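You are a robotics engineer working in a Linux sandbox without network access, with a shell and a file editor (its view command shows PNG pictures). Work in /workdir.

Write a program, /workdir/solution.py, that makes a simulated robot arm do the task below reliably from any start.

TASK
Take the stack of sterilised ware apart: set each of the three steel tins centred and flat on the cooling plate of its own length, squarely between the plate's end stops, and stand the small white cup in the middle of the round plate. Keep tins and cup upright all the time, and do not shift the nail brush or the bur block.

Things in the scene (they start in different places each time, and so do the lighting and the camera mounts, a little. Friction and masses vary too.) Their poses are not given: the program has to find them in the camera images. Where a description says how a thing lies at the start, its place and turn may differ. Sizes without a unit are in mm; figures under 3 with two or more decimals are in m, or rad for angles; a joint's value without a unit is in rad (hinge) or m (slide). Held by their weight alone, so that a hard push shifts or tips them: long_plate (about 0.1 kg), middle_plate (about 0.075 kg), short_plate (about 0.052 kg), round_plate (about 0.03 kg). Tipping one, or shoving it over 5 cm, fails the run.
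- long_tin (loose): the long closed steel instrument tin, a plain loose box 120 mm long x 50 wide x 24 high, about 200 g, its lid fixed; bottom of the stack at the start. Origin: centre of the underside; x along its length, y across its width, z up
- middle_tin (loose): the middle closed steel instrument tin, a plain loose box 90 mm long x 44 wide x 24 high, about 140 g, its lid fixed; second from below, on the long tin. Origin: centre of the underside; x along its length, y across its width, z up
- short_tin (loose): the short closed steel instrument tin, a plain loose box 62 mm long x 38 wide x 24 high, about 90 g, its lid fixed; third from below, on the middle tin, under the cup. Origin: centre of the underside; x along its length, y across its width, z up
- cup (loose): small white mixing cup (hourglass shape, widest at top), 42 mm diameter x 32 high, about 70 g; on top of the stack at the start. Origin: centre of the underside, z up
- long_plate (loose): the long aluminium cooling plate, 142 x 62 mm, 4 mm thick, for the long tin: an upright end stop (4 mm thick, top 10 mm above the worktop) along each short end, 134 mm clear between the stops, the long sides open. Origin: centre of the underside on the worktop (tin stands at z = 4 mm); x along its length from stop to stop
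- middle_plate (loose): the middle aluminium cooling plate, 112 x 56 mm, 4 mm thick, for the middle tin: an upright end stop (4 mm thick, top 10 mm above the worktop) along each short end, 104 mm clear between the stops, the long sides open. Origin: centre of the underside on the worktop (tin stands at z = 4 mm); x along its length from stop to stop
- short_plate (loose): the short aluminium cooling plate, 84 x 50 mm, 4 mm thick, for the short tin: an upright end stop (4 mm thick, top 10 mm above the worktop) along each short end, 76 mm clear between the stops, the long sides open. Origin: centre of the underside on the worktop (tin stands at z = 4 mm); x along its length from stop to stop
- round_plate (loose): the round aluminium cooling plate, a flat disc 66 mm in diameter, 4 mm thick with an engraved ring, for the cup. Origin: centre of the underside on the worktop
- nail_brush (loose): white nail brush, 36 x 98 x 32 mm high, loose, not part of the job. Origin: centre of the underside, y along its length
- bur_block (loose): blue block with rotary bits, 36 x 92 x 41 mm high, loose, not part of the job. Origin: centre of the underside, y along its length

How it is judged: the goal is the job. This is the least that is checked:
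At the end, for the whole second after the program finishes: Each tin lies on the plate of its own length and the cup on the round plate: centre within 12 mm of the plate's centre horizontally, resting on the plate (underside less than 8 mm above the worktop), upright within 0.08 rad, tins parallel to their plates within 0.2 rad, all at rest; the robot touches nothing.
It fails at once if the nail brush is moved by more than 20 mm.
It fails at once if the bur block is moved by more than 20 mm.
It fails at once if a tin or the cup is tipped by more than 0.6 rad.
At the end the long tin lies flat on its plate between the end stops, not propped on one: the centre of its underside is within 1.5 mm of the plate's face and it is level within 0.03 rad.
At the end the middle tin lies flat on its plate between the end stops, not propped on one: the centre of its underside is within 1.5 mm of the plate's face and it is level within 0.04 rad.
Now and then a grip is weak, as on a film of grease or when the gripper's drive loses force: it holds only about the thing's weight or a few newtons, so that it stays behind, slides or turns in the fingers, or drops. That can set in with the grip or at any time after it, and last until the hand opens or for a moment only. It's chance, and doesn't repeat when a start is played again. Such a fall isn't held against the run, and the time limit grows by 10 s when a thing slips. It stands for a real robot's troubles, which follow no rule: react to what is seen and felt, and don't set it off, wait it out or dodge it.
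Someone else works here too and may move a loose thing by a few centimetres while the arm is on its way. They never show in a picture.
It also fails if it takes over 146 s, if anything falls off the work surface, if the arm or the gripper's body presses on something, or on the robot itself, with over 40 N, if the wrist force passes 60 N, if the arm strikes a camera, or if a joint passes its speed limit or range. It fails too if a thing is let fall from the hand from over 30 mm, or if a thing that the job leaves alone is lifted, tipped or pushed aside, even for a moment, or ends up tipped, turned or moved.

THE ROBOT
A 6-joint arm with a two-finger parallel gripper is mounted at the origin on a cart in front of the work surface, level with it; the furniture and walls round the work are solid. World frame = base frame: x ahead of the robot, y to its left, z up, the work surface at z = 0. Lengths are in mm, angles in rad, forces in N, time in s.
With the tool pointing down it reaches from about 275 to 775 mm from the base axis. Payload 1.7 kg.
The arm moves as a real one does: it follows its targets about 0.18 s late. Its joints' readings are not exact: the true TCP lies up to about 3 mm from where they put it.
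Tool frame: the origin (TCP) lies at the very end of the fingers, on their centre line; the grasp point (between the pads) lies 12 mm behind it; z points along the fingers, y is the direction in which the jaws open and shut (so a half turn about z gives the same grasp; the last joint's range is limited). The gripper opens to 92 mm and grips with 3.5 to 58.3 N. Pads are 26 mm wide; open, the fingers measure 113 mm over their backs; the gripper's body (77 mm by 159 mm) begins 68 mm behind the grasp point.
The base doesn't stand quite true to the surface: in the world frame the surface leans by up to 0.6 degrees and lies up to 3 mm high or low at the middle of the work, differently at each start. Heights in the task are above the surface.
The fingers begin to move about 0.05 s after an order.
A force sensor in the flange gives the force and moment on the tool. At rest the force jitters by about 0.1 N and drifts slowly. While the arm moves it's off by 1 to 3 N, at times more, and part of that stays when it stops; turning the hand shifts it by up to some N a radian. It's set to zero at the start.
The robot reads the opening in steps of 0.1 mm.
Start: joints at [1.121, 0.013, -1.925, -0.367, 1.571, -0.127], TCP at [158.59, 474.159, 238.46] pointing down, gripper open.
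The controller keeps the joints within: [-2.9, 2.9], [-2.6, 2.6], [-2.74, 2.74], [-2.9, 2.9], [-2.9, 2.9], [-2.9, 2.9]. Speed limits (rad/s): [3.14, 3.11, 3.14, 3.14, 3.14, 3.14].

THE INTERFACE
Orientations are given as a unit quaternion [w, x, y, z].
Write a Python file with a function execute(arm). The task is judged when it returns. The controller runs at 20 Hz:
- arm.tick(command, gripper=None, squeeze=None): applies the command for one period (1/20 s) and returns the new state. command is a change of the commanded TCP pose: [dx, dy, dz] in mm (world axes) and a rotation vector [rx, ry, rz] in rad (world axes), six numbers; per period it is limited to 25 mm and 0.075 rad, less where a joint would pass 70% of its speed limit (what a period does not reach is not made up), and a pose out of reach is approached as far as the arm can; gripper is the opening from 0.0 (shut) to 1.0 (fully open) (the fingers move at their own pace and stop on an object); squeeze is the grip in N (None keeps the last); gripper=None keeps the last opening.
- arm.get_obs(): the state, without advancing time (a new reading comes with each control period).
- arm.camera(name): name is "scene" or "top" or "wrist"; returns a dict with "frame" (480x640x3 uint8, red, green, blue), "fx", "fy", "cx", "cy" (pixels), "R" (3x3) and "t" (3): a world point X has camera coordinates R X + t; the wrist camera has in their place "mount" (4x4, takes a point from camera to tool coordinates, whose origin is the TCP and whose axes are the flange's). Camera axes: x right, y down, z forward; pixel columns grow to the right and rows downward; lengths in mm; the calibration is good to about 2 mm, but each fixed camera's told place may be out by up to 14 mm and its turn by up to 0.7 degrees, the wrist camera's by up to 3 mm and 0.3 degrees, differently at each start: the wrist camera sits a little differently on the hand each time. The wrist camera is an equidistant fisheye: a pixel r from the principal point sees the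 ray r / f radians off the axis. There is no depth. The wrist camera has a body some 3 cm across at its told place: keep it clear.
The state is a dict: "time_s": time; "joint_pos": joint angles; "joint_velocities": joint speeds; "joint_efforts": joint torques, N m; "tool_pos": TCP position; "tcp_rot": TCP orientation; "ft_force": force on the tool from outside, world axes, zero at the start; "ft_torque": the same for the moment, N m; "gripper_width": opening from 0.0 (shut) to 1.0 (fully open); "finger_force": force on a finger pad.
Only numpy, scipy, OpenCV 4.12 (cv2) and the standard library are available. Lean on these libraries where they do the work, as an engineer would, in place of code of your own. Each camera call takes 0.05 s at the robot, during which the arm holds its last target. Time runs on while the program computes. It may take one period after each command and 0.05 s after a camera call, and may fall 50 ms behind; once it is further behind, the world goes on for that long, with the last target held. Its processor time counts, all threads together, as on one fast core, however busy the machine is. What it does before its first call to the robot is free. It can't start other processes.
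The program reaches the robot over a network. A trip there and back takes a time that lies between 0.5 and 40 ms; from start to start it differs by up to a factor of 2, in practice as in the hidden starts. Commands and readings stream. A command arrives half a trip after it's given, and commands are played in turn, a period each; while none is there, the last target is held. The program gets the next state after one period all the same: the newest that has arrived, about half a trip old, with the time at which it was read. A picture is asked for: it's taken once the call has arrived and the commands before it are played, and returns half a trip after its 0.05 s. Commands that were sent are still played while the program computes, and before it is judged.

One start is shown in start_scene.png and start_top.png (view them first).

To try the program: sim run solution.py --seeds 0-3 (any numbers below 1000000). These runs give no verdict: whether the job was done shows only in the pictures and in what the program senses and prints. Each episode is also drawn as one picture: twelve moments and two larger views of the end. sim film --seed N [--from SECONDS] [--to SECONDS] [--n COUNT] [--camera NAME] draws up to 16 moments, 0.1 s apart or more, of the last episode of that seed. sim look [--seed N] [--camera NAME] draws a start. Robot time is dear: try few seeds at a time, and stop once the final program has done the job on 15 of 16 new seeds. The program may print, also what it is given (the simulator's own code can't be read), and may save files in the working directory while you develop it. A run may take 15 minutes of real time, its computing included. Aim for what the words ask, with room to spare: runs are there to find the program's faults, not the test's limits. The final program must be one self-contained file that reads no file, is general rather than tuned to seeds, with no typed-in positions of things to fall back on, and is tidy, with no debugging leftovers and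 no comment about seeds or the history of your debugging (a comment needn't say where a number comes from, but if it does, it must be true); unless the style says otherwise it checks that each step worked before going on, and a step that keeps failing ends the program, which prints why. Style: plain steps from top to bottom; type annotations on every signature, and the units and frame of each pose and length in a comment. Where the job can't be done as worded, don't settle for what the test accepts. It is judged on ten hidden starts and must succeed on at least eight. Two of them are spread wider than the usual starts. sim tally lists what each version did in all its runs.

```bash
cd /workdir; ls -la; sim --help; python3 -V; nproc
```

View /workdir/start_scene.png

View /workdir/start_top.png

```text
total 668
drwxr-xr-x  3 agent agent   4096 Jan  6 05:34 .
drwxr-xr-x 23 root  root    4096 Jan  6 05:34 ..
drwxr-xr-x  2 agent agent   4096 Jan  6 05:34 pics
-rw-r--r--  1 agent agent 288765 Jan  1  1970 start_scene.png
-rw-r--r--  1 agent agent 379981 Jan  1  1970 start_top.png
usage: sim [-h] {run,look,film,tally} ...

positional arguments:
  {run,look,film,tally}

options:
  -h, --help            show this help message and exit
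Python 3.13.15
4
```

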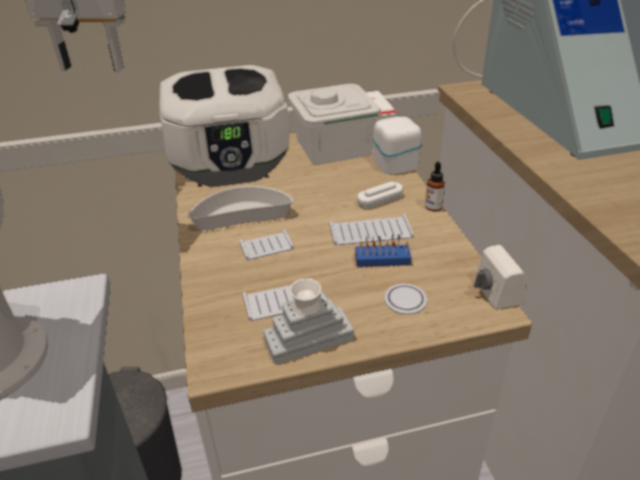

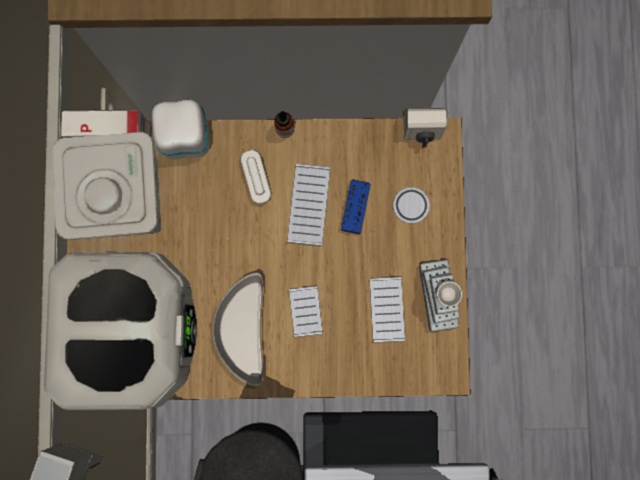

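```bash
cd /workdir; for c in run look film tally; do sim $c --help; done; ls pics; for s in 1 2 3 4 5 6; do sim look --seed $s --camera top; done; sim look --seed 1 --camera wrist; ls pics
```

```text
usage: sim run [-h] [--seeds SEEDS] [--film] program

positional arguments:
  program

options:
  -h, --help     show this help message and exit
  --seeds SEEDS
  --film
usage: sim look [-h] [--seed SEED] [--camera CAMERA]

options:
  -h, --help       show this help message and exit
  --seed SEED
  --camera CAMERA
usage: sim film [-h] [--seed SEED] [--from START] [--to STOP] [--n N]
                [--camera CAMERA]

options:
  -h, --help       show this help message and exit
  --seed SEED
  --from START
  --to STOP
  --n N
  --camera CAMERA
usage: sim tally [-h] [program]

positional arguments:
  program

options:
  -h, --help  show this help message and exit
picture: /workdir/pics/look_1.png
picture: /workdir/pics/look_2.png
picture: /workdir/pics/look_3.png
picture: /workdir/pics/look_4.png
picture: /workdir/pics/look_5.png
picture: /workdir/pics/look_6.png
picture: /workdir/pics/look_7.png
look_1.png
look_2.png
look_3.png
look_4.png
look_5.png
look_6.png
look_7.png
```

```bash
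cd /workdir; python3 -c "
import cv2,numpy as np
I=[cv2.imread(f'pics/look_{i}.png') for i in range(1,8)]
print([i.shape for i in I])
cv2.imwrite('m.png',np.vstack([np.hstack(I[0:3]),np.hstack(I[3:6])]))"
```

View /workdir/m.png

View /workdir/pics/look_7.png

```text
[(480, 640, 3), (480, 640, 3), (480, 640, 3), (480, 640, 3), (480, 640, 3), (480, 640, 3), (480, 640, 3)]
```

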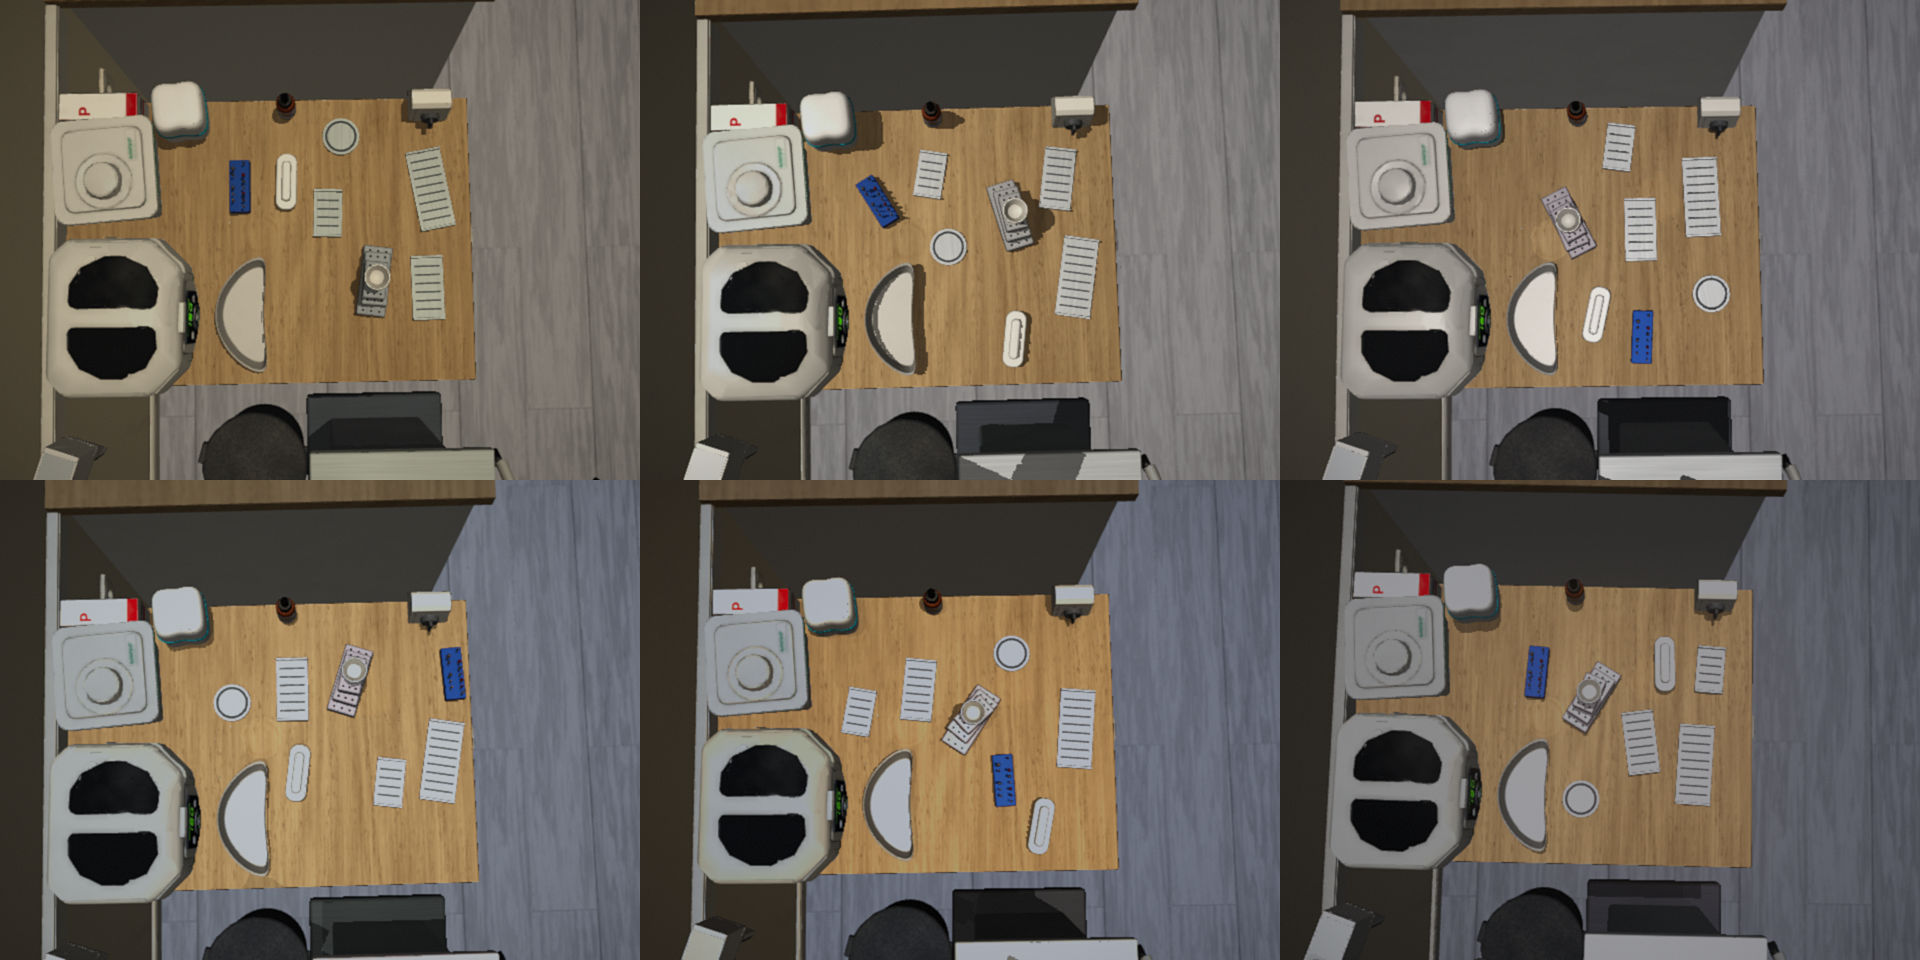

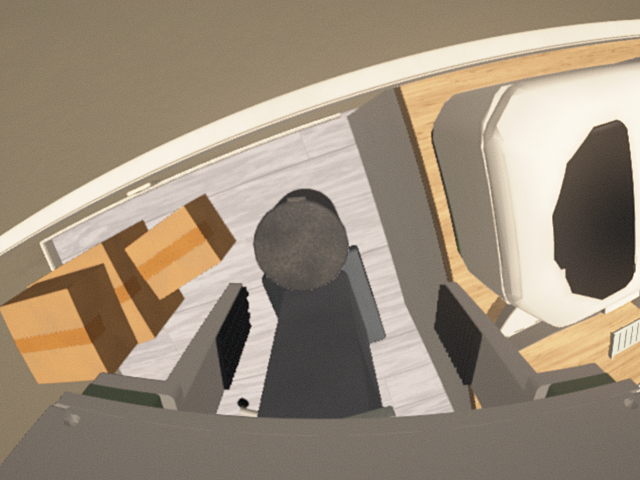

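```bash
cd /workdir; mkdir -p d; cat > p0.py <<'E'
import numpy as np, pickle
np.set_printoptions(precision=4,suppress=True)
def execute(arm):
    print(arm.get_obs())
    D={}
    for n in ('top','scene','wrist'):
        c=arm.camera(n); D[n]=c
        print(n,{k:v for k,v in c.items() if k!='frame'})
    pickle.dump(D,open('/workdir/d/p0.pkl','wb'))
E
sim run p0.py --seeds 0
```

```text
seed 0: ran (1.47 s)
  peaks (forces smoothed over 0.04 s; joint_speed as a share of its limit): {'wrist_N': 0.01, 'joint_speed': 0.0}
  printed:
    {'time_s': 0.0, 'joint_pos': array([ 1.1212,  0.0133, -1.926 , -0.3672,  1.5708, -0.1268]), 'joint_velocities': array([ 0.0009, -0.0006, -0.0019, -0.0008, -0.0017, -0.    ]), 'joint_efforts': array([ -0.0082, -17.4257,  13.0788,  -3.1718,  -0.0061,   0.0039]), 'tool_pos': array([158.4845, 473.9368, 237.9548]), 'tcp_rot': array([ 0.0003,  0.8115,  0.5843, -0.0006]), 'ft_force': array([0., 0., 0.]), 'ft_torque': array([-0.0001, -0.0009,  0.0005]), 'finger_force': 0.0, 'gripper_width': 1.0004350663476183}
    top {'fx': 786.5883721083087, 'fy': 786.5883721083087, 'cx': 328.62116008114725, 'cy': 246.44586899911613, 'R': array([[-0.003 , -1.    , -0.0044],
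           [-0.995 ,  0.0034, -0.0996],
           [ 0.0996,  0.0041, -0.995 ]]), 't': array([ 146.209 ,  536.9804, 1338.7106])}
    scene {'fx': 554.8833673408487, 'fy': 554.8833673408487, 'cx': 324.9365113674634, 'cy': 218.79886605999823, 'R': array([[ 0.9762, -0.2145, -0.0324],
           [-0.1437, -0.5276, -0.8373],
           [ 0.1625,  0.822 , -0.5458]]), 't': array([-463.198 ,  201.6976,  781.4092])}
    wrist {'fx': 371.64829954431775, 'fy': 371.64829954431775, 'cx': 324.00245527969724, 'cy': 241.07529144172545, 'mount': array([[   0.0008,   -0.9589,   -0.2839,   81.0471],
           [   1.    ,    0.0007,    0.0002,  -10.2742],
           [   0.    ,   -0.2839,    0.9589, -161.1846],
           [   0.    ,    0.    ,    0.    ,    1.    ]])}
1 run
```

```bash
cd /workdir; cat > g.py <<'E'
import numpy as np,pickle,cv2
np.set_printoptions(precision=1,suppress=True)
D=pickle.load(open('d/p0.pkl','rb'))
def ray(c,u,v):
    R=c['R'];o=-R.T@c['t'];d=R.T@np.array([(u-c['cx'])/c['fx'],(v-c['cy'])/c['fy'],1]);return o,d/np.linalg.norm(d)
def tri(a,b):
    o1,d1=ray(D['top'],*a);o2,d2=ray(D['scene'],*b)
    s=np.linalg.lstsq(np.c_[d1,-d2],o2-o1,rcond=None)[0];return o1+s[0]*d1,o2+s[1]*d2
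for n,a,b in [('round',(411,205),(405,298)),('corner',(461,118),(532,321)),('corner2',(469,394),(187,392)),('counter',(50,21),(439,87)),('bath',(112,330),(220,80)),('bottle',(283,116),(438,163)),('dev',(446,110),(525,272)),('box',(178,122),(397,122)),('cup',(449,294),(306,291)),('dish',(262,383),(190,215))]:print(n,*tri(a,b))
cv2.imwrite('m.png',np.hstack([D[k]['frame'][...,::-1] for k in('top','scene')]))
E
python3 g.py
```

View /workdir/m.png

```text
round [615.5  -3.4 -11.5] [604.8  -1.  -13.4]
corner [775.5 -96.8 -14.6] [772.8 -95.7 -15.5]
corner2 [ 280.  -101.9  -19.8] [ 260.6 -103.2  -17.9]
counter [919.2 618.4  91.4] [907.3 622.3  88.1]
bath [395.3 465.3 214.5] [369.5 465.8 214.8]
bottle [749.7 219.8  99.4] [741.8 222.2  97.4]
dev [772.1 -59.9  51.6] [769.9 -59.   50.9]
box [736.5 392.6 113.4] [720.2 396.8 109.9]
cup [452.2 -54.9  81.2] [438.7 -53.5  80.5]
dish [304.3 258.   37.7] [279.  256.9  39.4]
```

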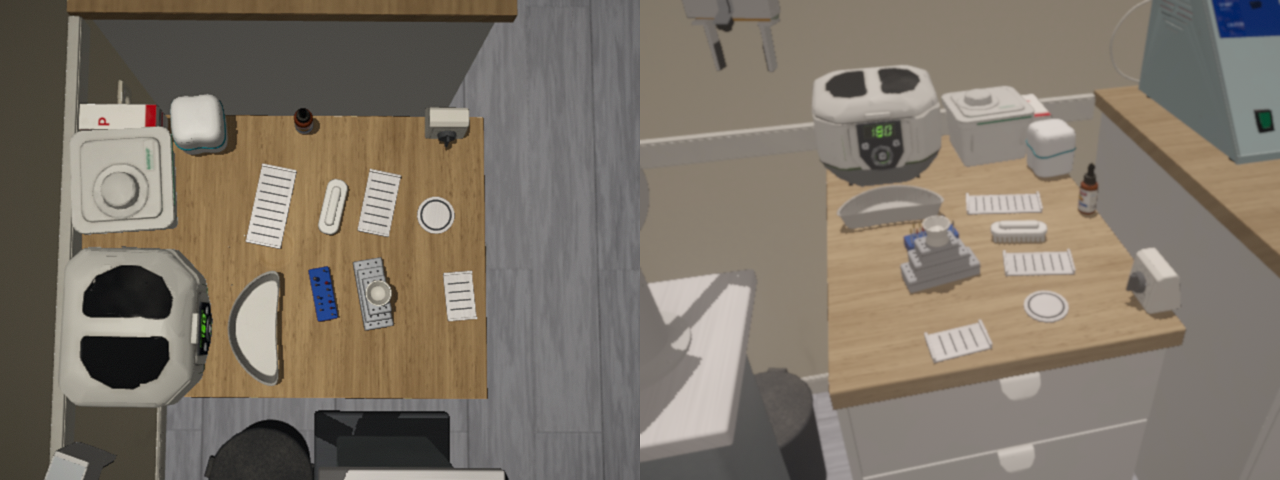

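```bash
cd /workdir; cat > p1.py <<'E'
import numpy as np, pickle, cv2, os
from scipy.spatial.transform import Rotation as Ro
np.set_printoptions(precision=3,suppress=True)
def rot(o): 
    q=o['tcp_rot'];return Ro.from_quat([*q[1:],q[0]])
def execute(arm):
    o=arm.get_obs(); P=o['tool_pos'].copy(); Q=rot(o); D=[]
    def go(p,yaw,v=300):
        nonlocal P,Q
        q=Ro.from_euler('z',yaw)*Ro.from_euler('x',np.pi)
        d=np.array(p)-P; r=(q*Q.inv()).as_rotvec()
        n=int(max(np.linalg.norm(d)/v*1.6,np.linalg.norm(r)/1.0*1.6,.5)*20)+1
        s=np.diff((1-np.cos(np.linspace(0,np.pi,n+1)))/2)
        for k in s: arm.tick(np.r_[d*k,r*k])
        P=np.array(p,float);Q=q
        L=[]
        for k in range(14): o=arm.tick(np.zeros(6)); L.append(np.linalg.norm(o['tool_pos']-P))
        print(np.array(L),o['tool_pos']-P,(rot(o)*Q.inv()).as_rotvec(),o['ft_force'],o['joint_pos'])
    def snap(n='wrist'):
        c=arm.camera(n);c['obs']=arm.get_obs();c['name']=n;D.append(c)
    snap('top');snap('scene');snap()
    go([330,260,300],.5)
    go([470,100,260],0);snap()
    go([420,0,170],0);snap()
    go([420,160,170],0);snap()
    go([580,200,170],0);snap()
    go([580,20,170],0);snap()
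    c=D[0]
    for g in (.6,.3,0):
        W=[arm.tick(np.zeros(6),gripper=g)['gripper_width'] for k in range(16)];print(np.array(W))
        snap()
    snap('top');snap('scene')
    k=0
    while os.path.exists(f'/workdir/d/p1_{k}.pkl'):k+=1
    pickle.dump(D,open(f'/workdir/d/p1_{k}.pkl','wb'))
E
sim run p1.py --seeds 0; python3 -c "
import cv2,numpy as np,pickle
D=pickle.load(open('d/p1_0.pkl','rb'))
I=[d['frame'][...,::-1] for d in D[3:12]]
cv2.imwrite('m.png',np.vstack([np.hstack(I[0:3]),np.hstack(I[3:6]),np.hstack(I[6:9])]))"
```

View /workdir/m.png

```text
seed 0: ran (14.99 s)
  peaks (forces smoothed over 0.04 s; joint_speed as a share of its limit): {'wrist_N': 0.9, 'joint_speed': 0.32}
  printed:
    [7.771 4.603 2.668 1.628 1.147 0.937 0.853 0.836 0.847 0.869 0.897 0.914
     0.932 0.946] [-0.072  0.301  0.894] [ 0.001 -0.002  0.   ] [ 2.781 -1.543 -0.833] [ 0.517 -0.309 -1.994 -0.117  1.571  0.017]
    [9.087 5.393 3.188 2.021 1.479 1.271 1.208 1.151 1.067 0.961 0.85  0.763
     0.704 0.66 ] [0.008 0.361 0.552] [-0.    -0.001  0.   ] [ 3.986 -3.96   0.037] [ 0.078 -0.075 -1.937 -0.292  1.571  0.078]
    [11.568  6.399  3.444  2.058  1.569  1.503  1.485  1.388  1.233  1.069
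      0.95   0.846  0.775  0.719] [0.246 0.246 0.629] [-0.001 -0.001  0.   ] [ 4.45  -4.341 -0.239] [-0.15  -0.134 -2.309 -0.605  1.57  -0.15 ]
    [12.551  7.727  4.687  2.944  1.994  1.467  1.162  0.969  0.834  0.725
      0.645  0.593  0.556  0.533] [0.077 0.036 0.526] [-0.    -0.001 -0.   ] [ 4.019 -4.174 -0.535] [ 0.223 -0.034 -2.219 -0.615  1.57   0.223]
    [9.628 4.745 1.92  0.801 0.554 0.572 0.649 0.809 1.001 1.174 1.238 1.102
     0.901 0.73 ] [0.053 0.254 0.682] [ 0.    -0.002  0.   ] [ 3.579 -4.472  0.078] [ 0.229  0.444 -1.627 -0.501  1.57   0.229]
    [10.768  6.383  3.747  2.334  1.653  1.328  1.148  1.023  0.915  0.82
      0.744  0.679  0.632  0.599] [0.089 0.36  0.47 ] [-0.    -0.001  0.   ] [ 4.081 -3.926 -0.04 ] [-0.074  0.352 -1.761 -0.543  1.57  -0.074]
    [1.    0.952 0.841 0.71  0.639 0.614 0.604 0.602 0.6   0.6   0.6   0.6
     0.6   0.6   0.6   0.6  ]
    [0.6   0.552 0.441 0.349 0.318 0.306 0.302 0.3   0.3   0.3   0.3   0.3
     0.3   0.3   0.3   0.3  ]
    [0.3   0.252 0.141 0.051 0.018 0.005 0.005 0.005 0.005 0.005 0.005 0.005
     0.005 0.005 0.005 0.005]
seed 0 drawn, picture: /workdir/pics/film_2_0.png
1 run
```

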